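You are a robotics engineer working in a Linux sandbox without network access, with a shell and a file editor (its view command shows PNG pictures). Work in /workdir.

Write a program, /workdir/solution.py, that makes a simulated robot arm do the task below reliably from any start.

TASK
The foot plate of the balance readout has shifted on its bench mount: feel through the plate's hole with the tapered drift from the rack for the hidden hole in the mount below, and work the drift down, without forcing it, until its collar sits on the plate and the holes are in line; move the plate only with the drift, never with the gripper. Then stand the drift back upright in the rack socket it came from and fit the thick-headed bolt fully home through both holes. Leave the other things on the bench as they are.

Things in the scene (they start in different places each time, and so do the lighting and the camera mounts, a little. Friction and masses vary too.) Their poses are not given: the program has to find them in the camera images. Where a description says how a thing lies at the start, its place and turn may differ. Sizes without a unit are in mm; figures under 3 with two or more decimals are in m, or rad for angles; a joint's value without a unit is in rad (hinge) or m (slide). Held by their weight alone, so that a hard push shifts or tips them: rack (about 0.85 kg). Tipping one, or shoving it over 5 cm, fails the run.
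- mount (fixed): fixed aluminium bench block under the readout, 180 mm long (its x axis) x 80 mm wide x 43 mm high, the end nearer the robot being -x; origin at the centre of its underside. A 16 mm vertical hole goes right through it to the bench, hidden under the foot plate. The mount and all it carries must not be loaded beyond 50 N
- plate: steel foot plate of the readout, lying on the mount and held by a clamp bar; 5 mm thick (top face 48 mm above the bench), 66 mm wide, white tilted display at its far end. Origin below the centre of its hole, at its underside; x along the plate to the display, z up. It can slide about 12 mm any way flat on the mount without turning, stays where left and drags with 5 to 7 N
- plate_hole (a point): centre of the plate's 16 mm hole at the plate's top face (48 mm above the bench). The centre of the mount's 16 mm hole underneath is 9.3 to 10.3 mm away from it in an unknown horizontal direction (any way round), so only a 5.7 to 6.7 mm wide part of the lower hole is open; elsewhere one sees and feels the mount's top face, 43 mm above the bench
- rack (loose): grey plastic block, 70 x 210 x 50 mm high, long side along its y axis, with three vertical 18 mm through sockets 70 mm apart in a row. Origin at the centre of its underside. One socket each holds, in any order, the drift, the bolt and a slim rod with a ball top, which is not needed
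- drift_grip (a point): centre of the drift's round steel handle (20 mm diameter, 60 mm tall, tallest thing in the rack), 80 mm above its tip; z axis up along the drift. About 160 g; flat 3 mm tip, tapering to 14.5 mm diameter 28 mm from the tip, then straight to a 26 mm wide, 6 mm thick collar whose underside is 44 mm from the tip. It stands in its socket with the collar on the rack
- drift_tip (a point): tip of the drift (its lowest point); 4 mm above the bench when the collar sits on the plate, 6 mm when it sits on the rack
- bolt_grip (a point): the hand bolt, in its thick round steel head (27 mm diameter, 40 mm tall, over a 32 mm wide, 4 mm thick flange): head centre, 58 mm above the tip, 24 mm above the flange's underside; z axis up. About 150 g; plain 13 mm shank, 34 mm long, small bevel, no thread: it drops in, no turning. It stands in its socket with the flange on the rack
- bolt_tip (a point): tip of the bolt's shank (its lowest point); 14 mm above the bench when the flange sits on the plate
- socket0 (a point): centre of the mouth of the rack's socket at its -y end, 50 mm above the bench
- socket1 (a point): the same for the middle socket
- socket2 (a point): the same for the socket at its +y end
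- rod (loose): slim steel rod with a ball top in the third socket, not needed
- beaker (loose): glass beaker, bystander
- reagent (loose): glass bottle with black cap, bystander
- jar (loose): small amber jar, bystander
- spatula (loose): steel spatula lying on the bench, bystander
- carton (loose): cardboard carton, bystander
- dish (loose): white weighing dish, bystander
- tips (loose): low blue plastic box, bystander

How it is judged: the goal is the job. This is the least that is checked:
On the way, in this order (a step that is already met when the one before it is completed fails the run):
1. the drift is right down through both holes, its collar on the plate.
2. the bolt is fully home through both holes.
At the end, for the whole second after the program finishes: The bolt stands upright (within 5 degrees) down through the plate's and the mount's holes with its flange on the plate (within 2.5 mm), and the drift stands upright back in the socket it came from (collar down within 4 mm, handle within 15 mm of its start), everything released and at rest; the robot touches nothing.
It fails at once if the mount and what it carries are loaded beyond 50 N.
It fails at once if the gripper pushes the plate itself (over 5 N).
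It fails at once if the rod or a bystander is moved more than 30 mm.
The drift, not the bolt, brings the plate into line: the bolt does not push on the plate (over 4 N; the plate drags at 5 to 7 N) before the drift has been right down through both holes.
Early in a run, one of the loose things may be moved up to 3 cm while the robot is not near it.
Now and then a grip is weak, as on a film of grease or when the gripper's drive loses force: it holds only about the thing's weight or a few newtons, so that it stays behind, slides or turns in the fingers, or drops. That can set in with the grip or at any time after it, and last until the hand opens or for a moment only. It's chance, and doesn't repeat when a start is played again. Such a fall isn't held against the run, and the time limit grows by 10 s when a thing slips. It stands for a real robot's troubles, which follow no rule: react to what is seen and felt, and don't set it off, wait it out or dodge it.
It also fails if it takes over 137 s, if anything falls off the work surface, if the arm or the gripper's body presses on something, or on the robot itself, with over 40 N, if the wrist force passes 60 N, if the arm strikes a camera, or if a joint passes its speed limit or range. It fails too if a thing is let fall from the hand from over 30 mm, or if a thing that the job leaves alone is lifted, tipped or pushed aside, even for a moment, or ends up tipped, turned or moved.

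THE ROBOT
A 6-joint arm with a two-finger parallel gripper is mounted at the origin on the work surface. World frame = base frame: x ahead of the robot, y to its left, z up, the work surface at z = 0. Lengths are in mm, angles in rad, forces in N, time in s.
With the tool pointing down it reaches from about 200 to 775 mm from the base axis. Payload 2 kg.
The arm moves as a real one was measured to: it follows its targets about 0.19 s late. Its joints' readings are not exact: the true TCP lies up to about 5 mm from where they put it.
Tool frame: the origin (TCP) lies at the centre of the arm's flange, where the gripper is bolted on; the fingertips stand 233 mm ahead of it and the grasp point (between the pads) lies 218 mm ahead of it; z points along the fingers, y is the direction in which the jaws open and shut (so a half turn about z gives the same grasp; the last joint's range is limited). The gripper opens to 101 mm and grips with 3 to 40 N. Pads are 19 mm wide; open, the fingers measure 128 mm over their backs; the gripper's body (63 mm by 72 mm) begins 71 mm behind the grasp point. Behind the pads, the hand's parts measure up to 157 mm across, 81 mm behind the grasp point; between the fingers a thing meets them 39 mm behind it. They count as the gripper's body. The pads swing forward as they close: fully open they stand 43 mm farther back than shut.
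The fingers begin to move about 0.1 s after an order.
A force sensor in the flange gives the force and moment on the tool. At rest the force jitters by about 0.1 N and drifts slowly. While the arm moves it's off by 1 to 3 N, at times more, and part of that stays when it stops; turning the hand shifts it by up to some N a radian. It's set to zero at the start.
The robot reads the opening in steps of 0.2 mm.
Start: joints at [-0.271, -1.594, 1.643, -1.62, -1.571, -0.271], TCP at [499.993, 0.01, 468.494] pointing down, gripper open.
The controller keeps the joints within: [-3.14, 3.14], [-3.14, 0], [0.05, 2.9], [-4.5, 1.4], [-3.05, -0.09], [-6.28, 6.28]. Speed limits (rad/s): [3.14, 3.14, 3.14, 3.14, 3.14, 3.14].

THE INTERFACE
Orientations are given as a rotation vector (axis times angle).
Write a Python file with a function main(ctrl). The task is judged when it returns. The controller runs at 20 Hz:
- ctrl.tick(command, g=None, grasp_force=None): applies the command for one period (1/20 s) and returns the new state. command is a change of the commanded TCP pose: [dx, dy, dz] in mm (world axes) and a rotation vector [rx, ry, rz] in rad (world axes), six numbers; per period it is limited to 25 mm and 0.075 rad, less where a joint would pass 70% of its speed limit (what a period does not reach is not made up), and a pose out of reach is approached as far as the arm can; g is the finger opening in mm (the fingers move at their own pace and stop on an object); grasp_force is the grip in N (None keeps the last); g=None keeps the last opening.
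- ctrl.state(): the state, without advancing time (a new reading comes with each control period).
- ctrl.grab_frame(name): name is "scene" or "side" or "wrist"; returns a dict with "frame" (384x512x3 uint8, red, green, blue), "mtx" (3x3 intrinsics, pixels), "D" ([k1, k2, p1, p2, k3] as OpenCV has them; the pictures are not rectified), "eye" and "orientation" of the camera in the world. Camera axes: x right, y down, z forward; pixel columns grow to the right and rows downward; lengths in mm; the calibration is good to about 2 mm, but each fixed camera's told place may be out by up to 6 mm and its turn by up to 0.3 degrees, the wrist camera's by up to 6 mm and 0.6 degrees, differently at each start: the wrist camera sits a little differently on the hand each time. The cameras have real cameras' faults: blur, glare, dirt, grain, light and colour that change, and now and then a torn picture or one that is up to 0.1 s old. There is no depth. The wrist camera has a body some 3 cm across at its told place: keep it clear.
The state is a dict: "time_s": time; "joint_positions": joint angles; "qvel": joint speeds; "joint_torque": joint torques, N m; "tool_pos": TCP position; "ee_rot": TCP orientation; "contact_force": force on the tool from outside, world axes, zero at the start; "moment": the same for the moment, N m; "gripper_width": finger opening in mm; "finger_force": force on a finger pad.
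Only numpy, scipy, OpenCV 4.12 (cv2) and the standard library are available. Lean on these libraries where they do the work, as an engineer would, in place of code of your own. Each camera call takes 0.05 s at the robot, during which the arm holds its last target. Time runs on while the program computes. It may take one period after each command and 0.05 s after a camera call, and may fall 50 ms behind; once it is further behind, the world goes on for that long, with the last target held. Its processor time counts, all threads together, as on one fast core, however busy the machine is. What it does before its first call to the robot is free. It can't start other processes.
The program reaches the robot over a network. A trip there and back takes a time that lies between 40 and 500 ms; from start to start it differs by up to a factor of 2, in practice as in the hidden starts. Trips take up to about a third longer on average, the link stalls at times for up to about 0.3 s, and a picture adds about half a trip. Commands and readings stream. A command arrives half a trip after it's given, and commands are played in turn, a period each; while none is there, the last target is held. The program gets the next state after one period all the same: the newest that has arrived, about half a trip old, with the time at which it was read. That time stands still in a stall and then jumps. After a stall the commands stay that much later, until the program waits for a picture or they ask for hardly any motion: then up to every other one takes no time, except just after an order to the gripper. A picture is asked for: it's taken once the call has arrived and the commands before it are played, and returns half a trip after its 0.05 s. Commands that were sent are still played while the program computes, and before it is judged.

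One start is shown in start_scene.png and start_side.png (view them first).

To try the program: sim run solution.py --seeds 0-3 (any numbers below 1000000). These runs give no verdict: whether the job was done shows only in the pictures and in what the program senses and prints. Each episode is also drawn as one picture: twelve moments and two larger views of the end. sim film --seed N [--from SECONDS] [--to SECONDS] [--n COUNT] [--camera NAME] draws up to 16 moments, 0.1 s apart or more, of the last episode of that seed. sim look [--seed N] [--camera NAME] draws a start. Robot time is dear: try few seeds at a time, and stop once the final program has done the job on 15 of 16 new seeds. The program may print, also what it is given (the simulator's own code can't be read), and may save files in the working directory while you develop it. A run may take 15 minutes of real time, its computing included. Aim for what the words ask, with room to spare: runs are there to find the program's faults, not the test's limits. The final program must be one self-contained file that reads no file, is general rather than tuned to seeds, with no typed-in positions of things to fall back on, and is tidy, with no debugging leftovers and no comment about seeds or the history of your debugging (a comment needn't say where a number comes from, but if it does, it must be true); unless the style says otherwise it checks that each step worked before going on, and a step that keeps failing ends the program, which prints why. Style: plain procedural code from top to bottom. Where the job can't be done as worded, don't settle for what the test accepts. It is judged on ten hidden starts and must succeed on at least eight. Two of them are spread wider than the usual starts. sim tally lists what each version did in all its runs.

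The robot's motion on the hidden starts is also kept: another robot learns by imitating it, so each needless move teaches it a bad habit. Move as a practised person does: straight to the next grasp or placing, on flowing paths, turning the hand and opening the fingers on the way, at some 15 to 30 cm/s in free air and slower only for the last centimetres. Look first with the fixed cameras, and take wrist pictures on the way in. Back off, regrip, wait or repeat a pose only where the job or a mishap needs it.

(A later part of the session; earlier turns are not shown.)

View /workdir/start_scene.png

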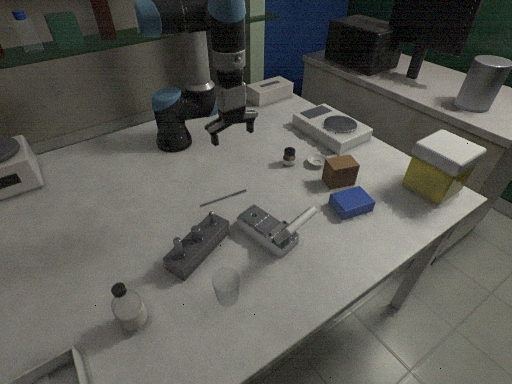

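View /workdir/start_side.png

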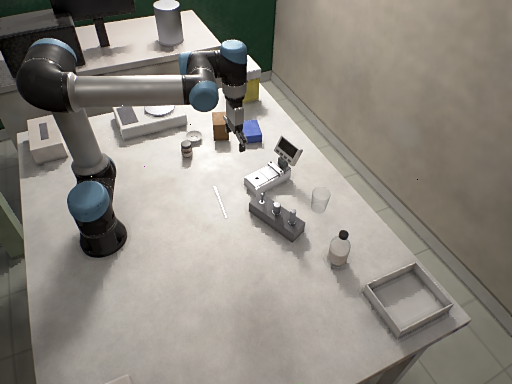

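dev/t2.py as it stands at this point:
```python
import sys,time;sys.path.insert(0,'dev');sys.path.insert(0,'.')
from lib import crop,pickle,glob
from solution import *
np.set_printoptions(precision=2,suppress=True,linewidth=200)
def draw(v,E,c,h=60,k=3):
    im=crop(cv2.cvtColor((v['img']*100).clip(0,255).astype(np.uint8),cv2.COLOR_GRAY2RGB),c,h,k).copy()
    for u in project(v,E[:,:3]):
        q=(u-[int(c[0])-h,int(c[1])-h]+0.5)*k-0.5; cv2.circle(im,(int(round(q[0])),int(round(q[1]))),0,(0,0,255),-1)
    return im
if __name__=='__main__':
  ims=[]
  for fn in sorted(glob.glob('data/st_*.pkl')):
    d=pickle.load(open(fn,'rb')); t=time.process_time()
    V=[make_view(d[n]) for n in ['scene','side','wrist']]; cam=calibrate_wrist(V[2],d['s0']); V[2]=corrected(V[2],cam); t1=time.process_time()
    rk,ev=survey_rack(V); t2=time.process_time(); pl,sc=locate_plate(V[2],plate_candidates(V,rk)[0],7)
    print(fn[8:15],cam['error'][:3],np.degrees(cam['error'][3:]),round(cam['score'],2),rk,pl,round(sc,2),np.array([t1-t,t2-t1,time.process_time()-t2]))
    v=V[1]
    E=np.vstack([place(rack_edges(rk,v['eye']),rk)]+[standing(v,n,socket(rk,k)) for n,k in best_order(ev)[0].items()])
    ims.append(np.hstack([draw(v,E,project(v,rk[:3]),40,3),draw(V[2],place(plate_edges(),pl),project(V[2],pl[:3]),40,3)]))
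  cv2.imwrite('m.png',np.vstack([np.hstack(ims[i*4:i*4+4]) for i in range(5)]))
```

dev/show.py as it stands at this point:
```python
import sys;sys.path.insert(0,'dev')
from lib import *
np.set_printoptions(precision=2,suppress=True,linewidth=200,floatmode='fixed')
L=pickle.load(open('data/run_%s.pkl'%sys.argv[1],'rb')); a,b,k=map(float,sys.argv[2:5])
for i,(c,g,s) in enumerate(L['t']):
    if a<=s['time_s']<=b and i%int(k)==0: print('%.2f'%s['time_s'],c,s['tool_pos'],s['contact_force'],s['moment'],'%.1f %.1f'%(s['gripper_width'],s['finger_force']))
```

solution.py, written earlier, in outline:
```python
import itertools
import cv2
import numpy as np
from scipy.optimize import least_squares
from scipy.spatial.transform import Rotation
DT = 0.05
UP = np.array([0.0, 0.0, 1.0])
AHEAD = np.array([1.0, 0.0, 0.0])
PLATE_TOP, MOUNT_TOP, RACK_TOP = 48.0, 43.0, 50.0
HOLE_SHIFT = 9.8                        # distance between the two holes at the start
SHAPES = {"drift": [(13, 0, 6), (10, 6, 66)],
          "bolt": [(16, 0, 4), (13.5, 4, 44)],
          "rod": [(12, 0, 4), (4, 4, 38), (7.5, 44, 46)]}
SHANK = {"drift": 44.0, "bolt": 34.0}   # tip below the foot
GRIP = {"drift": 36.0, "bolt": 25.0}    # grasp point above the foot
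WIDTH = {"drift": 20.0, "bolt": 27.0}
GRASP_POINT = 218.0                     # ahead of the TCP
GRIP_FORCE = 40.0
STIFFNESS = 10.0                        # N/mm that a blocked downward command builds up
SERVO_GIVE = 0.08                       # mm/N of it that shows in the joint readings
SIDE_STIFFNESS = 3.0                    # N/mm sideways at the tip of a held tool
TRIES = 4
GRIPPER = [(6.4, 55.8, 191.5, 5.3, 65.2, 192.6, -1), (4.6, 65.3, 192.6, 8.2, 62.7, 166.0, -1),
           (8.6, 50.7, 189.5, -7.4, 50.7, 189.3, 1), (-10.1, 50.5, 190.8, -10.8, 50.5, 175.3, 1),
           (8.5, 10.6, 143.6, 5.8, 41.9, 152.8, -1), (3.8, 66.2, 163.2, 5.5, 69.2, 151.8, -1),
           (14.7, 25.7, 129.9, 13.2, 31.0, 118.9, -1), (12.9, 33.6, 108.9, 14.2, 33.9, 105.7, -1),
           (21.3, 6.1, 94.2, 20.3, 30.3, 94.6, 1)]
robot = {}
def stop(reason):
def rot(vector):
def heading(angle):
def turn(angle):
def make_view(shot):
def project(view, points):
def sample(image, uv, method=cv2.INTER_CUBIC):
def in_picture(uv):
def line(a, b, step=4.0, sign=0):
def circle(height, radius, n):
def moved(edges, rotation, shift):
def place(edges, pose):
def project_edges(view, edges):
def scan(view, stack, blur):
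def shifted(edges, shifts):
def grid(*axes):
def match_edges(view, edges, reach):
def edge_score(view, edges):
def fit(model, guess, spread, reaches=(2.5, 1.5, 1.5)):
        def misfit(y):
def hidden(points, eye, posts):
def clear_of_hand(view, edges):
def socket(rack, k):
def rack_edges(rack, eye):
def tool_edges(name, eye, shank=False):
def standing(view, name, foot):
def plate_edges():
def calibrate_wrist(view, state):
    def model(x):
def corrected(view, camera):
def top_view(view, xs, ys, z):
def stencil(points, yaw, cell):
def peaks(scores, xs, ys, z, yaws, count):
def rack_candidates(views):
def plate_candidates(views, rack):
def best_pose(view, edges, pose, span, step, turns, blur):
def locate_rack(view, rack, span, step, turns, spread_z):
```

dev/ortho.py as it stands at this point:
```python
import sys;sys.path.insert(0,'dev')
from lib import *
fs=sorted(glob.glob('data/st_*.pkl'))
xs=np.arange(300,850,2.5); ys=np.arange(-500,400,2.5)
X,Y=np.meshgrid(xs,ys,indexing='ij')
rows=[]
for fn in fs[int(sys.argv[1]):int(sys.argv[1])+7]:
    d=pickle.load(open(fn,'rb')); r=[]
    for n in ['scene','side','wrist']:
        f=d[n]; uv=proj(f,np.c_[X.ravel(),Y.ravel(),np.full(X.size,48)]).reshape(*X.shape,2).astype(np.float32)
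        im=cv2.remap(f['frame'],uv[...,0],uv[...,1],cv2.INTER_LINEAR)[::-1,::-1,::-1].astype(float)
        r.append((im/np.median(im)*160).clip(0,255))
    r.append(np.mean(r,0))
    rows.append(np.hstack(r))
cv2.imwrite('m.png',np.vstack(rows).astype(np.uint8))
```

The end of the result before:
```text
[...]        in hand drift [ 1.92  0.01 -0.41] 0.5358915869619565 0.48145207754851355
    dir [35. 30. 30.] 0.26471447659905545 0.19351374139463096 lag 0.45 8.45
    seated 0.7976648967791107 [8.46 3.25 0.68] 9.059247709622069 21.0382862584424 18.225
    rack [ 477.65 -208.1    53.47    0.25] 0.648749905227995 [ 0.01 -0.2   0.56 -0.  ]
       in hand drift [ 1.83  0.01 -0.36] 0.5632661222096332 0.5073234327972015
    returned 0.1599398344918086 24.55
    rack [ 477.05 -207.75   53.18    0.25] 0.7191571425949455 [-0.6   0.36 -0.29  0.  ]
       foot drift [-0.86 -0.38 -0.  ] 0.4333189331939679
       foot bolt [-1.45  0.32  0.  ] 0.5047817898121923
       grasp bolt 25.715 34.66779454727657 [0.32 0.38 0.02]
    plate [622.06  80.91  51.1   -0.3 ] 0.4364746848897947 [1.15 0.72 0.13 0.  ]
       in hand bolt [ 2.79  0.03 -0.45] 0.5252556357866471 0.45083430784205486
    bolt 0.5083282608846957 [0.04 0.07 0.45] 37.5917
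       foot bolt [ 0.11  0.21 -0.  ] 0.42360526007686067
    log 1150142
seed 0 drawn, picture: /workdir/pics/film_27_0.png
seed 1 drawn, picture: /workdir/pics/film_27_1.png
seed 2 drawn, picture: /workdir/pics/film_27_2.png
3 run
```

```bash
cd /workdir; cat > dev/t3.py <<'E'
from t2 import *
def load(k):
    L=pickle.load(open('data/run_%s.pkl'%k,'rb')); P=L['pics']
    V=[make_view(p[2]) for p in P]; cam=calibrate_wrist(V[2],P[2][3])
    V=V[:2]+[corrected(v,cam) if p[0]=='wrist' else v for v,p in zip(V[2:],P[2:])]
    return L,V
if __name__=='__main__':
  rows=[]
  for k in sys.argv[1:]:
    L,V=load(k); rk,ev=survey_rack(V[:3]); o=best_order(ev)[0]; r=[]
    for i in (3,5,6):
        v=V[i]; rk,sc=locate_rack(v,rk,36,3,np.arange(-.12,.13,.04),2.0); print(rk,sc,v['tcp']-L['t'][L['pics'][i][1]-1][0])
        E=np.vstack([clear_of_hand(v,place(rack_edges(rk,v['eye']),rk))]+[standing(v,n,socket(rk,k)) for n,k in o.items()])
        r.append(draw(v,E,project(v,rk[:3]),106,3)[120:-120])
    rows.append(np.hstack(r))
  cv2.imwrite('m.png',np.vstack(rows))
E
python3 dev/t3.py 1131432 1134634 1150142
```

View /workdir/m.png

```text
rack merit 0.6215245776145504 ({'drift': 2, 'bolt': 1, 'rod': 0}, np.float64(4.733929721336183), np.float64(0.9992136368346838))
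[ 626.39 -176.35   53.19    0.27] 0.6030779787237311 [-0.42  0.53  0.48]
[ 627.13 -176.54   55.17    0.27] 0.5991630968158814 [-0.02  0.59  0.14]
[ 630.24 -185.92   54.78    0.27] 0.5054570112434518 [ 0.06  2.29 -0.05]
rack merit 0.6149129869562201 ({'drift': 0, 'bolt': 2, 'rod': 1}, np.float64(4.805188959176791), np.float64(0.9871640183307404))
[ 597.58 -258.6    52.04    0.04] 0.5430092379462734 [-0.07  0.23  0.05]
[ 597.33 -258.67   52.      0.03] 0.5580867572617191 [ 0.01  0.11 -0.15]
[ 596.85 -258.23   52.84    0.04] 0.6931274352252926 [ 0.06 -0.31  0.03]
rack merit 0.612176779029073 ({'drift': 1, 'bolt': 2, 'rod': 0}, np.float64(5.1799339073019315), np.float64(1.0789997039808608))
[ 477.67 -207.9    52.91    0.25] 0.6910950978152103 [0.07 0.26 0.13]
[ 477.67 -208.09   53.46    0.25] 0.6464205159706662 [0.38 0.59 0.09]
[ 477.08 -207.74   53.18    0.25] 0.7196474659572946 [ 0.32 -0.54  0.06]
```

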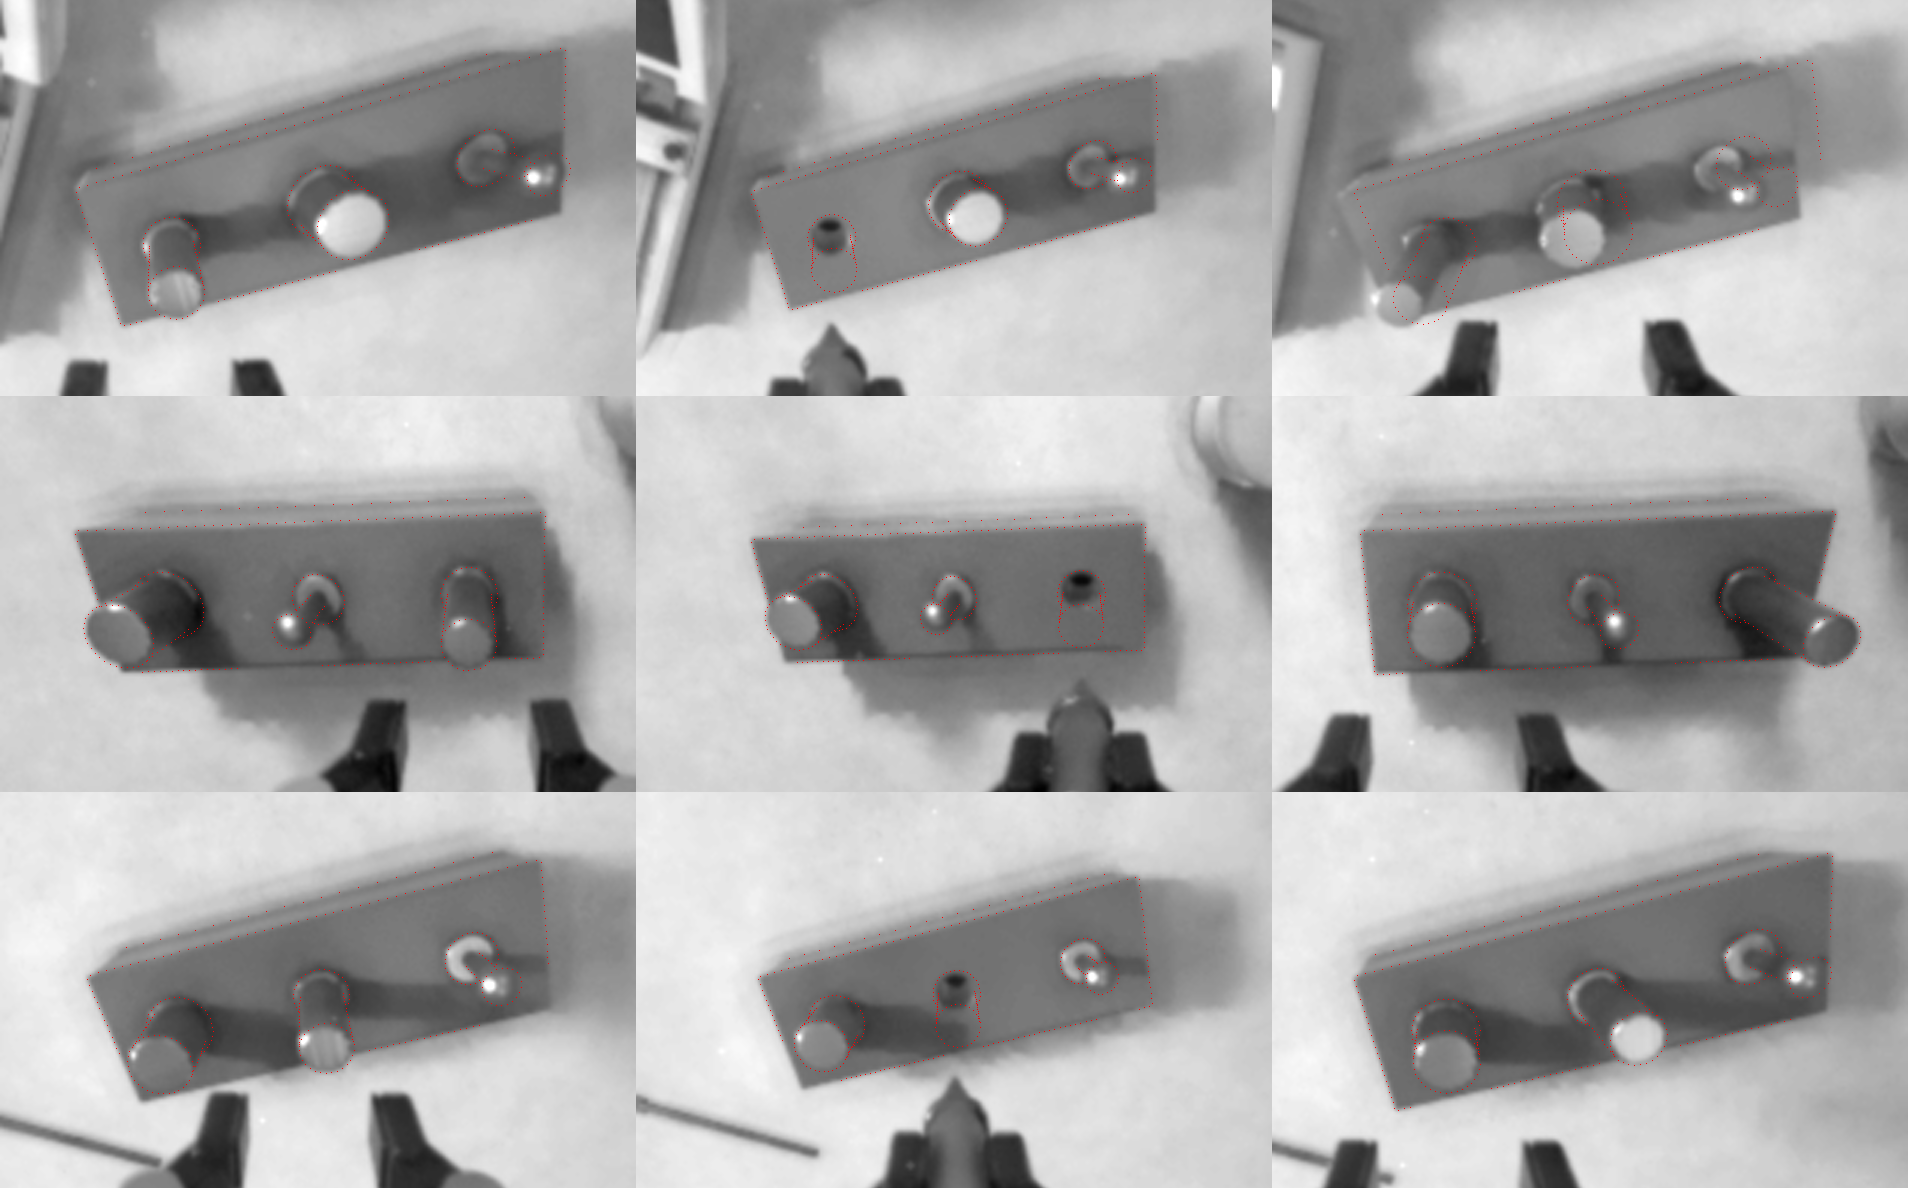

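```bash
cd /workdir; cat > dev/t4.py <<'E'
from t3 import *
import solution as S
items=[]
for fn in sorted(glob.glob('data/st_*.pkl')):
    d=pickle.load(open(fn,'rb')); V=[make_view(d[n]) for n in ['scene','side','wrist']]; V[2]=corrected(V[2],calibrate_wrist(V[2],d['s0']))
    rk,ev=survey_rack(V); rk[2]=50; rk,sc=locate_rack(V[2],rk,8,1,[-.02,0,.02],1.0); items.append((V[2],rk,best_order(ev)[0],0))
for k in ['1131432','1134634','1150142']:
    L,V=load(k); rk,ev=survey_rack(V[:3]); o=best_order(ev)[0]
    rk,sc=locate_rack(V[3],rk,10,1,[-.02,0,.02],1.0)
    items.append((V[3],rk,o,1)); items.append((V[6],rk,o,1))
def model(v,rk,o):
    E=[clear_of_hand(v,place(rack_edges(rk,v['eye']),rk))]+[clear_of_hand(v,standing(v,n,socket(rk,k))) for n,k in o.items()]
    g=np.concatenate([np.full(len(e),i) for i,e in enumerate(E)]); E=np.vstack(E)
    return moved(E,turn(rk[3]).T,-turn(rk[3]).T@rk[:3]),g
# per-point basis: radial growth per group, height change per group
def basis(E,g,o):
    B=np.zeros((len(E),3,14)); n=np.cross(E[:,3:6],UP)
    B[g==0,:,0]=n[g==0]*(np.abs(n[g==0,0:1])>.5); B[g==0,:,1]=n[g==0]*(np.abs(n[g==0,1:2])>.5)
    for j,(name,k) in enumerate(o.items()):
        r=E[:,:3]-[0,70*(k-1),0]; r[:,2]=0; r/=np.linalg.norm(r,axis=1,keepdims=True)+1e-9
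        m=g==j+1; top=m&(E[:,2]>SHAPES[name][-1][2]-.1); col=m&(E[:,2]<6.1)&(E[:,5]==0); side=m&(E[:,5]!=0)
        B[top,:,2+4*j]=r[top]; B[top,2,3+4*j]=1; B[col,:,4+4*j]=r[col]; B[side,:,5+4*j]=r[side]
    return B
M=[model(*i[:3]) for i in items]; B=[basis(*m,i[2]) for m,i in zip(M,items)]
G=np.zeros(14); P=np.array([i[1] for i in items])
def ed(j,G,p):
    E=M[j][0].copy(); E[:,:3]+=B[j]@G; return place(E,p)
for reach in (2.5,1.5,1.5,1.5):
    F=[match_edges(i[0],ed(j,G,P[j]),reach) for j,i in enumerate(items)]
    def res(x):
        G=x[:14];P=x[14:].reshape(-1,4); r=[]
        for j,i in enumerate(items):
            e=((project(i[0],ed(j,G,P[j])[:,:3])-F[j][0])*F[j][1]).sum(1)/(.3*reach); r.append(.6*reach*F[j][2]*np.sign(e)*np.sqrt(np.log1p(e*e)))
        return np.r_[np.concatenate(r),(P[:,2]-50)/2,G/2]
    x=least_squares(res,np.r_[G,P.ravel()],x_scale='jac',max_nfev=8).x; G=x[:14];P=x[14:].reshape(-1,4)
print(G[:2],G[2:].reshape(3,4)); print(P[:,2],P[:20,2].mean())
for j,i in enumerate(items):
    E=ed(j,G,P[j]); out=[]
    for t in (1,2):
        e=E[M[j][1]==t]; out+=list(fit(lambda x:(i[0],moved(e,np.eye(3),x)),np.zeros(3),np.array([2,2,.01]))[:2])
    print(np.array(out),P[j],round(edge_score(i[0],E),2))
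E
python3 dev/t4.py | grep -v merit
```

```text
[0.29 0.25] [[-0.35 -0.67 -0.27 -0.16]
 [-1.04 -0.85  0.14 -0.69]
 [-0.7   0.1  -1.45  0.01]]
[51.92 49.2  51.14 51.73 51.79 52.4  52.57 51.14 51.12 53.17 51.4  52.15 51.77 51.91 51.68 52.37 52.62 51.07 50.18 52.01 52.06 52.16 51.46 52.28 52.02 52.11] 51.66717050647338
[-0.15  0.08  0.53  0.55] [ 451.46 -314.42   51.92    0.02] 0.6
[ 0.3   0.54  0.56 -0.32] [ 380.04 -319.04   49.2    -0.45] 0.61
[ 0.31  0.37 -0.08 -0.2 ] [ 625.09 -177.35   51.14    0.27] 0.59
[-0.67 -0.06 -0.33  0.28] [ 601.7  -303.22   51.73   -0.41] 0.56
[0.1  0.19 0.22 0.34] [ 468.04 -293.22   51.79    0.04] 0.59
[0.1  0.04 0.67 0.94] [ 595.34 -258.44   52.4     0.04] 0.61
[-0.04  0.01 -0.04  0.42] [ 618.26 -224.25   52.57    0.2 ] 0.58
[ 0.32  0.24  0.06 -0.01] [ 404.54 -224.91   51.14   -0.41] 0.62
[ 0.6   1.35 -0.31 -1.61] [ 438.58 -403.79   51.12    0.08] 0.64
[-0.24  0.28  0.55  0.65] [ 511.12 -289.79   53.17    0.22] 0.47
[-0.04  0.42 -0.38  0.22] [ 442.74 -229.03   51.4    -0.41] 0.61
[ 0.27  0.39  0.03 -0.01] [ 553.57 -269.74   52.15   -0.03] 0.63
[ 0.62  0.89 -0.33 -0.95] [ 487.84 -321.93   51.77    0.28] 0.57
[ 0.03  0.49 -0.16  0.67] [ 547.57 -332.55   51.91    0.13] 0.58
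[-0.31 -0.23 -0.5   0.27] [ 475.5  -206.7    51.68    0.26] 0.59
[-0.02  0.08 -0.04  0.27] [ 607.31 -231.24   52.37    0.02] 0.57
[-0.11 -0.25  0.25 -0.05] [ 635.5  -211.12   52.62    0.11] 0.57
[-0.09  0.15 -0.16 -0.01] [ 524.43 -261.67   51.07    0.05] 0.63
[-0.32  0.2  -0.25 -0.13] [ 601.72 -317.98   50.18   -0.02] 0.62
[-0.22  0.04  0.05  0.17] [ 509.05 -255.21   52.01   -0.24] 0.6
[-0.59  0.12 -0.51 -0.3 ] [ 625.81 -176.46   52.06    0.27] 0.55
[ 0.02 -0.19 -0.61  0.19] [ 626.56 -175.98   52.16    0.27] 0.53
[0.08 0.47 0.22 0.4 ] [ 597.49 -258.05   51.46    0.03] 0.52
[-0.06 -0.26  0.5   0.19] [ 596.74 -258.42   52.28    0.04] 0.6
[-0.94  0.25  0.25 -0.06] [ 477.25 -207.73   52.02    0.25] 0.6
[-0.92 -0.15 -0.3   0.48] [ 476.71 -207.75   52.11    0.25] 0.59
```

```bash
cd /workdir; python3 dev/show.py 1134634 10.3 45 4
```

View /workdir/pics/film_27_1.png

```text
10.38 [586.95 125.21 387.86] [586.94 125.21 387.76] [ 0.75  0.10 -1.14] [-0.00 -0.01  0.01] 18.5 35.0
10.57 [595.35 124.87 383.26] [586.95 125.21 387.73] [ 0.74  0.05 -1.16] [ 0.01 -0.01  0.01] 18.5 35.0
10.72 [620.97 123.84 368.99] [586.94 125.22 387.73] [ 0.76 -0.06 -1.25] [-0.01  0.00  0.01] 18.5 35.0
10.96 [634.19 123.31 355.03] [590.49 125.06 385.89] [-0.34  0.66 -0.51] [ 0.00  0.10 -0.00] 18.5 35.0
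11.12 [634.32 123.30 349.92] [601.66 124.65 379.89] [-0.00  0.27 -1.70] [-0.00  0.08 -0.00] 18.5 35.0
11.38 [634.32 123.30 349.90] [626.46 123.59 363.42] [ 1.50  0.88 -1.04] [-0.00 -0.13  0.03] 18.5 35.1
11.55 [634.32 123.30 349.90] [632.91 123.32 353.83] [ 0.56  0.47 -1.15] [-0.02 -0.05  0.01] 18.5 35.1
11.76 [634.32 123.30 349.22] [634.16 123.30 350.23] [ 0.38  0.33 -1.83] [ 0.01  0.01 -0.00] 18.5 35.0
11.97 [634.32 123.30 348.31] [634.30 123.29 349.80] [-0.01 -0.14 -1.72] [ 0.01  0.00 -0.01] 18.5 35.1
12.18 [634.32 123.30 347.40] [634.32 123.30 349.49] [ 0.04 -0.15 -1.73] [0.00 0.00 0.00] 18.5 35.1
12.38 [634.32 123.30 346.50] [634.32 123.30 348.69] [-0.03 -0.21 -1.41] [-0.01 -0.00 -0.01] 18.5 35.0
12.57 [634.32 123.30 345.59] [634.31 123.30 347.78] [-0.05  0.41 -0.39] [ 0.00 -0.01 -0.00] 18.5 35.0
12.78 [634.32 123.30 344.71] [634.32 123.29 346.88] [-0.41  0.59 -0.47] [ 0.00 -0.04  0.02] 18.5 35.0
12.95 [634.32 123.30 343.82] [634.31 123.30 346.09] [-0.08  0.70 -0.42] [ 0.01 -0.01 -0.00] 18.5 35.1
13.14 [634.32 123.30 343.10] [634.31 123.30 345.22] [ 0.07  0.37 -0.51] [ 0.01 -0.02 -0.00] 18.5 35.1
13.36 [634.32 123.30 342.22] [634.31 123.30 344.28] [ 0.34  0.35 -0.55] [ 0.00 -0.04  0.01] 18.5 35.1
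13.57 [634.32 123.30 341.34] [634.31 123.31 343.39] [ 0.53  0.48 -0.51] [ 0.01 -0.03 -0.00] 18.5 35.0
13.77 [634.32 123.30 340.45] [634.31 123.30 342.61] [ 0.70  0.83 -1.21] [0.00 0.01 0.00] 18.5 35.0
13.95 [634.32 123.30 339.54] [634.31 123.30 341.82] [ 0.19  0.89 -1.50] [ 0.01 -0.00  0.02] 18.5 35.0
14.16 [634.32 123.30 338.72] [634.31 123.30 340.89] [ 0.38  1.00 -0.95] [ 0.00 -0.02  0.02] 18.5 35.0
14.36 [634.32 123.30 337.88] [634.31 123.31 339.99] [-0.24  0.82 -1.02] [0.06 0.05 0.01] 18.5 35.0
14.56 [634.32 123.30 337.01] [634.30 123.33 339.14] [-0.31  1.31 -1.30] [0.13 0.12 0.01] 18.5 35.0
14.77 [634.28 123.34 335.66] [634.28 123.35 338.28] [-0.30  1.27 -0.87] [ 0.17  0.21 -0.00] 18.5 35.0
14.97 [634.16 123.42 334.16] [634.27 123.35 337.55] [-0.99  1.16  0.16] [0.10 0.35 0.02] 18.5 35.0
15.16 [634.00 123.45 332.77] [634.26 123.33 336.72] [-1.61  0.37  2.01] [0.01 0.57 0.01] 18.5 35.2
15.36 [633.64 123.42 331.71] [634.17 123.38 335.60] [-1.83 -0.37  4.04] [-0.24  0.81 -0.00] 18.5 35.6
15.53 [633.30 123.26 330.50] [634.08 123.34 334.38] [-1.83 -0.99  4.35] [-0.54  0.77  0.01] 18.5 35.6
15.76 [633.06 123.06 329.50] [633.89 123.28 333.05] [-1.93 -1.49  4.74] [-0.85  0.66 -0.00] 18.5 35.7
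15.94 [632.79 122.63 328.18] [633.61 123.13 332.11] [-1.56 -2.32  5.33] [-1.07  0.46  0.01] 18.5 35.7
16.16 [632.63 122.12 327.14] [633.31 122.92 330.94] [-1.16 -3.06  5.82] [-1.25  0.23 -0.01] 18.5 35.8
16.38 [632.56 121.69 326.15] [633.06 122.60 329.75] [-0.62 -3.32  6.50] [-1.26  0.06 -0.01] 18.5 35.8
16.57 [632.55 121.30 325.07] [632.85 122.21 328.69] [-0.45 -2.68  5.99] [-1.15 -0.06 -0.01] 18.5 35.8
16.77 [632.58 120.94 323.80] [632.71 121.74 327.59] [ 0.06 -2.35  6.15] [-0.99 -0.14 -0.01] 18.5 35.8
16.94 [632.62 120.65 322.77] [632.67 121.40 326.68] [-0.00 -1.95  6.46] [-0.91 -0.14  0.00] 18.5 35.8
17.17 [632.66 120.39 321.98] [632.66 120.98 325.46] [ 0.06 -1.56  6.77] [-0.85 -0.19  0.01] 18.5 35.8
17.37 [632.74 120.08 320.73] [632.70 120.68 324.31] [ 0.95 -1.47  6.04] [-0.75 -0.26  0.00] 18.5 35.8
17.57 [632.82 119.87 319.67] [632.75 120.42 323.43] [ 0.76 -1.08  6.49] [-0.67 -0.31  0.01] 18.5 35.8
17.74 [632.91 119.70 318.69] [632.80 120.17 322.56] [ 0.98 -0.15  6.14] [-0.57 -0.38  0.02] 18.5 35.8
17.97 [633.06 119.49 317.59] [632.90 119.88 321.23] [ 1.27 -0.16  6.46] [-0.51 -0.46  0.00] 18.5 35.8
18.13 [633.26 119.28 316.39] [632.97 119.73 320.38] [ 1.25 -0.48  6.66] [-0.49 -0.51 -0.01] 18.5 35.8
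18.38 [633.53 119.07 315.47] [633.12 119.48 319.10] [ 1.97 -1.16  5.65] [-0.48 -0.75 -0.01] 18.5 35.7
18.51 [633.81 118.90 314.47] [633.23 119.36 318.33] [ 1.56 -0.95  5.25] [-0.42 -0.77  0.02] 18.5 35.7
18.77 [634.07 118.77 313.28] [633.48 119.11 316.97] [ 2.27 -0.74  4.80] [-0.33 -0.80  0.01] 18.5 35.7
18.98 [634.30 118.69 312.12] [633.78 118.93 315.82] [ 2.46 -0.94  5.18] [-0.21 -0.77 -0.02] 18.5 35.6
19.15 [634.55 118.63 311.10] [633.99 118.81 314.94] [ 2.11 -1.10  2.53] [-0.16 -0.77 -0.02] 18.5 35.4
19.38 [634.89 118.56 309.78] [634.27 118.70 313.41] [ 2.94 -0.48  2.49] [-0.13 -0.82  0.01] 18.5 35.4
19.57 [635.04 118.54 308.42] [634.48 118.63 312.26] [ 2.19 -0.50  2.41] [-0.08 -0.63  0.01] 18.5 35.4
19.75 [635.06 118.54 307.25] [634.69 118.60 311.23] [ 0.86 -0.47  2.26] [-0.01 -0.41 -0.01] 18.5 35.4
19.98 [635.06 118.54 306.10] [634.96 118.56 309.66] [ 0.27 -0.25  2.08] [ 0.03 -0.14 -0.01] 18.5 35.3
20.16 [635.06 118.54 305.04] [635.06 118.56 308.45] [0.14 0.60 1.93] [ 0.05 -0.09  0.00] 18.5 35.3
20.38 [635.06 118.54 304.92] [635.08 118.56 307.25] [0.10 0.39 1.67] [ 0.07 -0.07  0.01] 18.5 35.3
20.57 [635.06 118.54 304.04] [635.09 118.56 305.95] [0.52 0.07 1.91] [ 0.08 -0.10  0.01] 18.5 35.3
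20.76 [635.06 118.54 303.07] [635.09 118.56 305.39] [ 0.30 -0.29  2.75] [ 0.07 -0.11  0.00] 18.5 35.3
20.98 [635.06 118.54 302.11] [635.09 118.57 304.86] [ 0.62 -0.11  2.43] [ 0.08 -0.10 -0.02] 18.5 35.3
21.17 [635.06 118.54 301.43] [635.11 118.57 304.19] [-0.07 -0.13  6.34] [0.10 0.17 0.01] 18.5 35.6
21.36 [634.81 118.60 302.35] [635.09 118.61 303.98] [-3.06  0.28 14.54] [ 0.13  1.15 -0.01] 18.5 36.5
21.57 [634.81 118.60 305.62] [635.07 118.67 303.77] [-5.22  0.74 23.14] [0.25 1.80 0.00] 18.5 37.5
21.75 [634.81 118.60 327.17] [634.99 118.72 303.78] [-3.78  0.85 22.23] [0.28 1.39 0.02] 18.5 37.7
21.96 [634.81 118.60 372.19] [634.89 118.66 304.32] [1.70 0.20 1.16] [ 0.08 -0.60 -0.01] 18.5 35.4
22.18 [634.66 117.48 413.35] [634.95 118.51 312.17] [ 2.74  0.59 -3.62] [-0.13 -0.95  0.02] 18.5 35.0
22.32 [633.24 106.83 427.83] [635.05 118.58 332.84] [ 0.68  0.47 -2.60] [ 0.01 -0.01 -0.01] 18.5 35.0
22.56 [629.60  79.69 428.00] [635.40 118.44 382.72] [ 0.84  0.63 -0.56] [0.01 0.00 0.02] 18.5 35.0
22.76 [623.59  34.76 428.00] [634.60 114.84 415.77] [0.70 0.16 0.09] [ 0.06 -0.00 -0.00] 18.5 35.0
22.97 [615.60 -24.96 428.00] [632.25  98.79 426.35] [ 0.29  1.57 -0.95] [0.13 0.00 0.01] 18.5 35.0
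23.16 [606.42 -93.51 428.00] [628.32  68.07 427.68] [ 0.50  0.57 -1.63] [ 0.10 -0.02  0.00] 18.5 35.0
23.33 [ 597.07 -163.34  428.00] [623.04  26.43 427.85] [-0.77  1.58 -0.77] [ 0.09 -0.03  0.01] 18.5 35.0
23.57 [ 588.60 -226.69  428.00] [613.55 -47.64 427.98] [-0.40  1.12 -0.72] [ 0.04 -0.02  0.01] 18.5 35.0
23.76 [ 581.87 -276.92  428.00] [ 605.36 -109.55  427.89] [ 1.00  0.28 -1.21] [ 0.02 -0.00  0.00] 18.5 35.0
23.98 [ 577.46 -309.92  426.04] [ 595.76 -181.28  427.84] [ 1.17  2.01 -0.64] [-0.04  0.01  0.02] 18.5 35.0
24.18 [ 575.38 -325.46  420.56] [ 587.59 -240.41  427.89] [0.09 0.47 0.03] [-0.09 -0.01  0.02] 18.5 35.0
24.35 [ 574.97 -328.53  420.03] [ 581.87 -280.82  427.69] [ 0.13 -1.73 -1.30] [-0.10  0.03 -0.00] 18.5 35.0
24.57 [ 574.96 -328.53  420.03] [ 577.13 -313.49  423.86] [ 0.23 -0.09 -1.58] [-0.08  0.02  0.02] 18.5 35.0
25.34 [ 574.96 -328.53  420.03] [ 574.97 -328.54  419.87] [ 0.78  0.66 -1.24] [ 0.01 -0.01  0.01] 18.5 35.0
25.60 [ 579.08 -328.55  410.86] [ 574.97 -328.54  419.87] [ 0.76  0.79 -1.05] [ 0.01 -0.00  0.01] 18.5 35.0
25.80 [ 592.04 -328.59  381.89] [ 574.97 -328.54  419.87] [ 0.78  0.69 -1.17] [-0.01 -0.00  0.02] 18.5 35.0
25.97 [ 599.48 -328.62  356.06] [ 575.71 -328.53  418.37] [ 0.94  0.50 -0.46] [-0.02  0.04 -0.00] 18.5 35.0
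26.19 [ 599.64 -328.62  331.46] [ 584.41 -328.68  399.19] [ 0.42  0.55 -1.21] [-0.00  0.02  0.02] 18.5 35.0
26.39 [ 599.64 -328.62  312.64] [ 595.17 -328.74  372.03] [-0.03 -0.00 -1.93] [ 0.01 -0.04 -0.00] 18.5 35.0
26.54 [ 599.64 -328.62  310.01] [ 598.67 -328.71  353.54] [ 0.14 -0.26 -1.73] [-0.02 -0.02 -0.02] 18.5 35.0
26.79 [ 599.64 -328.62  310.01] [ 599.65 -328.70  323.87] [-0.04  0.61 -1.41] [-0.02 -0.01  0.02] 18.5 35.0
26.98 [ 599.64 -328.62  310.01] [ 599.65 -328.65  312.40] [-0.19  0.64 -1.98] [-0.02  0.01  0.01] 18.5 35.0
27.18 [ 599.64 -328.62  309.38] [ 599.62 -328.62  310.15] [ 0.23 -0.09 -1.43] [ 0.00 -0.01 -0.00] 18.5 35.0
27.37 [ 599.64 -328.62  308.55] [ 599.62 -328.61  309.89] [ 0.35  0.06 -1.53] [ 0.00 -0.01  0.01] 18.5 35.0
27.55 [ 599.64 -328.62  307.71] [ 599.62 -328.61  309.70] [ 0.32 -0.02 -1.53] [-0.01  0.00  0.00] 18.5 35.0
27.77 [ 599.64 -328.62  306.96] [ 599.63 -328.61  308.99] [ 0.16  0.31 -1.15] [-0.00 -0.00 -0.00] 18.5 35.0
28.00 [ 599.64 -328.62  306.19] [ 599.63 -328.60  308.04] [ 0.39  0.48 -1.07] [-0.01 -0.00  0.02] 18.5 35.0
28.20 [ 599.64 -328.62  305.35] [ 599.62 -328.61  307.24] [ 0.86  0.70 -1.44] [ 0.00 -0.01  0.00] 18.5 35.0
28.35 [ 599.64 -328.62  304.58] [ 599.63 -328.60  306.69] [ 1.12  0.28 -1.30] [-0.02 -0.01  0.00] 18.5 35.0
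28.59 [ 599.48 -328.47  304.39] [ 599.65 -328.59  306.40] [-0.73  1.51  7.35] [0.46 0.54 0.00] 18.5 35.8
28.80 [ 599.48 -328.47  306.64] [ 599.66 -328.55  306.24] [-2.19  2.64 13.79] [0.81 0.95 0.00] 18.5 36.5
28.98 [ 599.48 -328.47  306.64] [ 599.62 -328.50  306.18] [-2.60  3.33 16.63] [0.98 1.16 0.02] 18.5 36.9
29.18 [ 599.48 -328.47  306.64] [ 599.53 -328.49  306.43] [ 1.65 -0.08  3.15] [-0.29 -0.32  0.02] 18.5 35.6
29.38 [ 599.48 -328.47  308.28] [ 599.47 -328.47  306.50] [0.29 0.81 0.08] [0.01 0.02 0.02] 39.4 0.0
29.59 [ 599.48 -328.47  331.43] [ 599.47 -328.47  306.63] [ 0.58  0.44 -0.08] [-0.00 -0.01 -0.00] 42.0 0.0
29.79 [ 599.46 -328.35  360.45] [ 599.46 -328.45  306.78] [ 0.31  0.67 -0.27] [0.01 0.01 0.02] 46.1 0.0
29.99 [ 596.78 -313.15  366.01] [ 599.50 -328.49  315.86] [ 0.66  0.94 -1.09] [ 0.02 -0.01  0.01] 49.0 0.0
30.16 [ 588.68 -267.19  366.01] [ 599.63 -328.61  337.53] [-0.30  0.56 -0.00] [-0.01 -0.02  0.03] 49.0 0.0
30.38 [ 579.59 -215.64  366.01] [ 598.93 -325.21  360.69] [ 1.27 -0.02  0.95] [-0.09 -0.02  0.01] 49.0 0.0
30.59 [ 575.12 -190.27  366.01] [ 594.63 -300.15  365.41] [ 1.25 -0.75  0.36] [-0.13 -0.01  0.03] 49.0 0.0
30.77 [ 574.84 -188.70  366.01] [ 587.52 -257.42  366.09] [-1.79 -0.16  0.38] [ 0.00  0.00 -0.01] 49.0 0.0
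30.98 [ 574.84 -188.70  366.01] [ 579.59 -212.68  366.25] [ 0.91  0.47 -0.39] [0.11 0.03 0.01] 49.0 0.0
31.78 [ 575.79 -188.68  365.62] [ 574.84 -188.70  366.01] [-0.00 -0.14  0.17] [-0.00 -0.01 -0.03] 49.0 0.0
31.98 [ 586.73 -188.43  360.76] [ 574.84 -188.69  366.02] [ 0.09 -0.29  0.11] [0.00 0.00 0.00] 49.0 0.0
32.17 [ 594.06 -188.26  340.05] [ 575.03 -188.69  365.93] [-0.27 -0.09  0.34] [-0.02  0.01 -0.01] 49.0 0.0
32.37 [ 594.11 -188.26  307.34] [ 579.01 -188.61  364.36] [-0.18  0.80  0.13] [-0.01  0.03  0.03] 49.0 0.0
32.58 [ 594.11 -188.26  295.85] [ 589.36 -188.42  355.08] [0.48 0.08 0.24] [-0.01 -0.05 -0.00] 49.0 0.0
32.78 [ 594.11 -188.26  295.84] [ 593.68 -188.39  328.08] [0.26 1.02 0.46] [-0.01 -0.01  0.01] 49.0 0.0
32.97 [ 594.11 -188.26  295.84] [ 594.11 -188.34  305.01] [-0.22  0.69  0.78] [-0.02 -0.02  0.01] 49.0 0.0
33.18 [ 594.11 -188.26  295.84] [ 594.11 -188.28  296.85] [0.13 0.22 0.45] [-0.03 -0.02 -0.01] 47.0 0.0
33.38 [ 594.11 -188.26  295.84] [ 594.13 -188.26  296.31] [ 0.57 -0.15  2.51] [-0.05 -0.13 -0.00] 25.7 35.7
33.58 [ 594.11 -188.26  300.38] [ 594.12 -188.25  296.28] [-0.99  0.81  5.42] [0.22 0.33 0.01] 25.7 36.0
33.77 [ 594.11 -188.26  332.94] [ 594.12 -188.24  296.29] [-1.26  0.85  5.36] [0.22 0.33 0.01] 25.7 36.0
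33.92 [ 594.10 -187.93  379.68] [ 594.11 -188.25  296.38] [ 0.28  0.05 -0.24] [-0.04 -0.13  0.00] 25.7 35.7
34.15 [ 593.94 -176.28  405.30] [ 594.13 -188.29  308.78] [ 0.06  0.86 -2.88] [-0.01  0.02  0.01] 25.7 35.6
34.37 [ 593.43 -139.66  407.00] [ 594.54 -188.50  349.23] [-0.15 -0.45 -1.55] [-0.03 -0.01 -0.02] 25.7 35.6
34.59 [592.59 -79.95 407.00] [ 594.37 -183.35  391.50] [-0.12 -0.86 -0.68] [-0.12 -0.03 -0.01] 25.7 35.6
34.78 [591.61  -9.61 407.00] [ 593.93 -161.24  404.37] [ 0.01 -1.06 -1.51] [-0.14  0.02  0.01] 25.7 35.6
34.98 [590.70  54.74 407.00] [ 593.68 -114.88  406.54] [ 0.39  0.28 -0.82] [ 0.10 -0.02  0.00] 25.7 35.6
35.19 [590.09  98.80 404.21] [593.15 -52.67 406.82] [ 0.44 -0.58 -2.28] [-0.07 -0.00  0.01] 25.7 35.6
35.39 [589.83 116.97 382.49] [592.33  14.30 406.87] [ 0.88  1.53 -2.53] [ 0.05 -0.00  0.00] 25.7 35.6
35.58 [589.81 118.60 364.38] [591.23  68.65 406.50] [-0.43  0.42 -1.04] [0.15 0.01 0.01] 25.7 35.6
35.78 [589.81 118.60 363.40] [590.33 103.77 396.46] [ 0.36  0.38 -0.13] [ 0.17 -0.01  0.02] 25.7 35.6
35.99 [589.81 118.60 363.40] [589.97 116.47 374.59] [-0.41  0.30 -1.21] [ 0.06 -0.00  0.00] 25.7 35.6
36.75 [593.89 118.60 361.50] [589.80 118.60 363.23] [ 0.00  0.26 -1.33] [-0.01 -0.00  0.03] 25.7 35.6
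36.95 [616.82 118.60 350.76] [589.80 118.60 363.23] [ 0.07  0.05 -1.50] [-0.01  0.01  0.01] 25.7 35.6
37.14 [634.01 118.60 337.19] [591.56 118.63 362.50] [-0.34  0.67 -1.55] [-0.01  0.08  0.00] 25.7 35.6
37.33 [634.81 118.60 330.53] [602.20 118.63 357.61] [-0.50  0.56 -0.89] [0.01 0.09 0.00] 25.7 35.6
37.52 [634.81 118.60 330.40] [622.02 118.59 347.05] [ 0.74  0.39 -1.67] [ 0.01 -0.09  0.01] 25.7 35.6
37.75 [634.81 118.60 330.40] [633.20 118.57 334.44] [ 0.63  0.29 -1.93] [ 0.01 -0.05 -0.01] 25.7 35.6
37.95 [634.81 118.60 329.89] [634.60 118.60 330.76] [-0.05  1.21 -1.38] [ 0.00 -0.01  0.01] 25.7 35.6
38.14 [634.81 118.60 328.99] [634.76 118.60 330.28] [ 0.15  0.84 -1.36] [-0.00  0.00  0.01] 25.7 35.6
38.34 [634.81 118.60 328.09] [634.79 118.59 330.10] [ 0.48  0.52 -1.66] [ 0.01 -0.01  0.02] 25.7 35.6
38.53 [634.81 118.60 327.18] [634.78 118.60 329.43] [ 0.54  0.58 -1.50] [ 0.01 -0.02  0.00] 25.7 35.6
38.74 [634.81 118.60 326.28] [634.79 118.60 328.52] [ 0.45  0.57 -1.18] [ 0.02 -0.03  0.00] 25.7 35.6
38.95 [634.81 118.60 325.39] [634.78 118.60 327.56] [ 0.60  0.64 -1.25] [ 0.02 -0.01 -0.01] 25.7 35.6
39.15 [634.81 118.60 324.71] [634.78 118.60 326.67] [ 0.53  0.89 -0.88] [0.00 0.00 0.00] 25.7 35.6
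39.33 [634.81 118.60 323.82] [634.79 118.60 325.89] [ 0.45  1.04 -1.27] [-0.00 -0.02  0.02] 25.7 35.6
39.54 [634.81 118.60 322.93] [634.79 118.60 324.92] [ 0.17  0.70 -1.08] [-0.00 -0.01  0.01] 25.7 35.6
39.74 [634.81 118.60 322.04] [634.78 118.60 324.09] [ 0.04  0.82 -1.26] [-0.02 -0.02  0.01] 25.7 35.6
39.85 [634.81 118.60 321.14] [634.78 118.60 323.60] [-0.14  0.74 -1.67] [ 0.01 -0.02  0.02] 25.7 35.6
40.15 [634.81 118.60 320.43] [634.79 118.59 322.29] [-0.00  0.69 -1.33] [ 0.00 -0.01  0.01] 25.7 35.6
40.33 [634.81 118.60 319.53] [634.78 118.61 321.63] [-0.40  0.58 -1.57] [0.01 0.00 0.01] 25.7 35.6
40.54 [634.81 118.60 318.64] [634.81 118.60 320.77] [ 0.42  0.98 -1.02] [-0.00 -0.19  0.00] 25.7 35.6
40.74 [634.97 118.59 317.75] [634.83 118.59 319.91] [ 1.17  0.66 -1.16] [ 0.01 -0.36  0.00] 25.7 35.6
40.95 [635.07 118.59 317.05] [634.84 118.59 318.98] [ 1.44  0.31 -0.82] [-0.00 -0.38  0.01] 25.7 35.6
41.14 [635.07 118.59 313.65] [634.91 118.58 318.13] [ 1.45  0.66 -0.87] [ 0.00 -0.35  0.03] 25.7 35.6
41.33 [635.07 118.59 305.05] [635.02 118.58 317.37] [ 1.08  0.77 -0.73] [ 0.00 -0.27  0.02] 25.7 35.6
41.54 [635.07 118.59 297.84] [635.06 118.59 315.55] [ 0.26  0.92 -0.35] [-0.03 -0.20  0.01] 25.7 35.6
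41.74 [635.07 118.59 296.40] [635.08 118.58 309.51] [ 0.86 -0.08 -0.54] [-0.02 -0.24  0.01] 25.7 35.6
41.94 [635.07 118.59 296.40] [635.10 118.57 301.51] [ 1.51  1.13 -1.44] [-0.03 -0.35  0.00] 25.7 35.6
42.14 [635.37 118.56 296.21] [635.09 118.57 297.23] [ 1.09  0.29 -0.88] [-0.03 -0.40  0.01] 25.7 35.6
42.32 [635.43 118.55 295.44] [635.10 118.56 296.46] [ 1.16  0.29 -0.86] [-0.04 -0.35  0.00] 25.7 35.6
42.55 [635.43 118.55 294.67] [635.24 118.55 296.24] [ 0.68  0.51 -1.20] [-0.02 -0.13  0.01] 25.7 35.6
42.75 [635.43 118.55 293.89] [635.36 118.55 295.63] [-0.12  0.24 -1.58] [-0.02 -0.03 -0.00] 25.7 35.6
42.92 [635.43 118.55 293.09] [635.38 118.56 295.00] [-0.41 -0.05 -1.67] [ 0.00 -0.02  0.01] 25.7 35.6
43.12 [635.43 118.55 292.29] [635.40 118.55 294.38] [-1.22  0.08  0.91] [0.01 0.17 0.00] 25.7 35.7
43.33 [635.32 118.55 293.72] [635.43 118.56 294.20] [-2.53  0.40  7.42] [ 0.01  0.69 -0.00] 25.7 36.4
43.52 [635.32 118.55 294.46] [635.44 118.58 294.04] [-3.71  0.19 13.98] [-0.02  1.25  0.02] 25.7 37.0
43.75 [635.32 118.55 294.46] [635.38 118.57 294.16] [-0.42  0.05  7.46] [0.03 0.22 0.01] 25.7 36.7
43.95 [635.32 118.55 294.69] [635.30 118.57 294.24] [ 0.46 -0.18  0.23] [0.01 0.01 0.01] 41.3 0.0
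44.14 [635.32 118.55 311.36] [635.31 118.55 294.44] [ 0.29 -0.01  0.14] [-0.01 -0.02  0.01] 49.0 0.0
44.35 [635.32 118.55 343.19] [635.31 118.55 294.48] [ 0.04  0.11 -0.00] [-0.01 -0.01  0.00] 49.0 0.0
44.55 [635.32 118.55 354.46] [635.30 118.55 300.13] [ 0.99 -0.20 -1.14] [ 0.00 -0.01  0.01] 49.0 0.0
44.74 [635.32 118.55 354.46] [635.51 118.56 323.11] [ 0.25  0.56 -1.08] [0.00 0.00 0.02] 49.0 0.0
```

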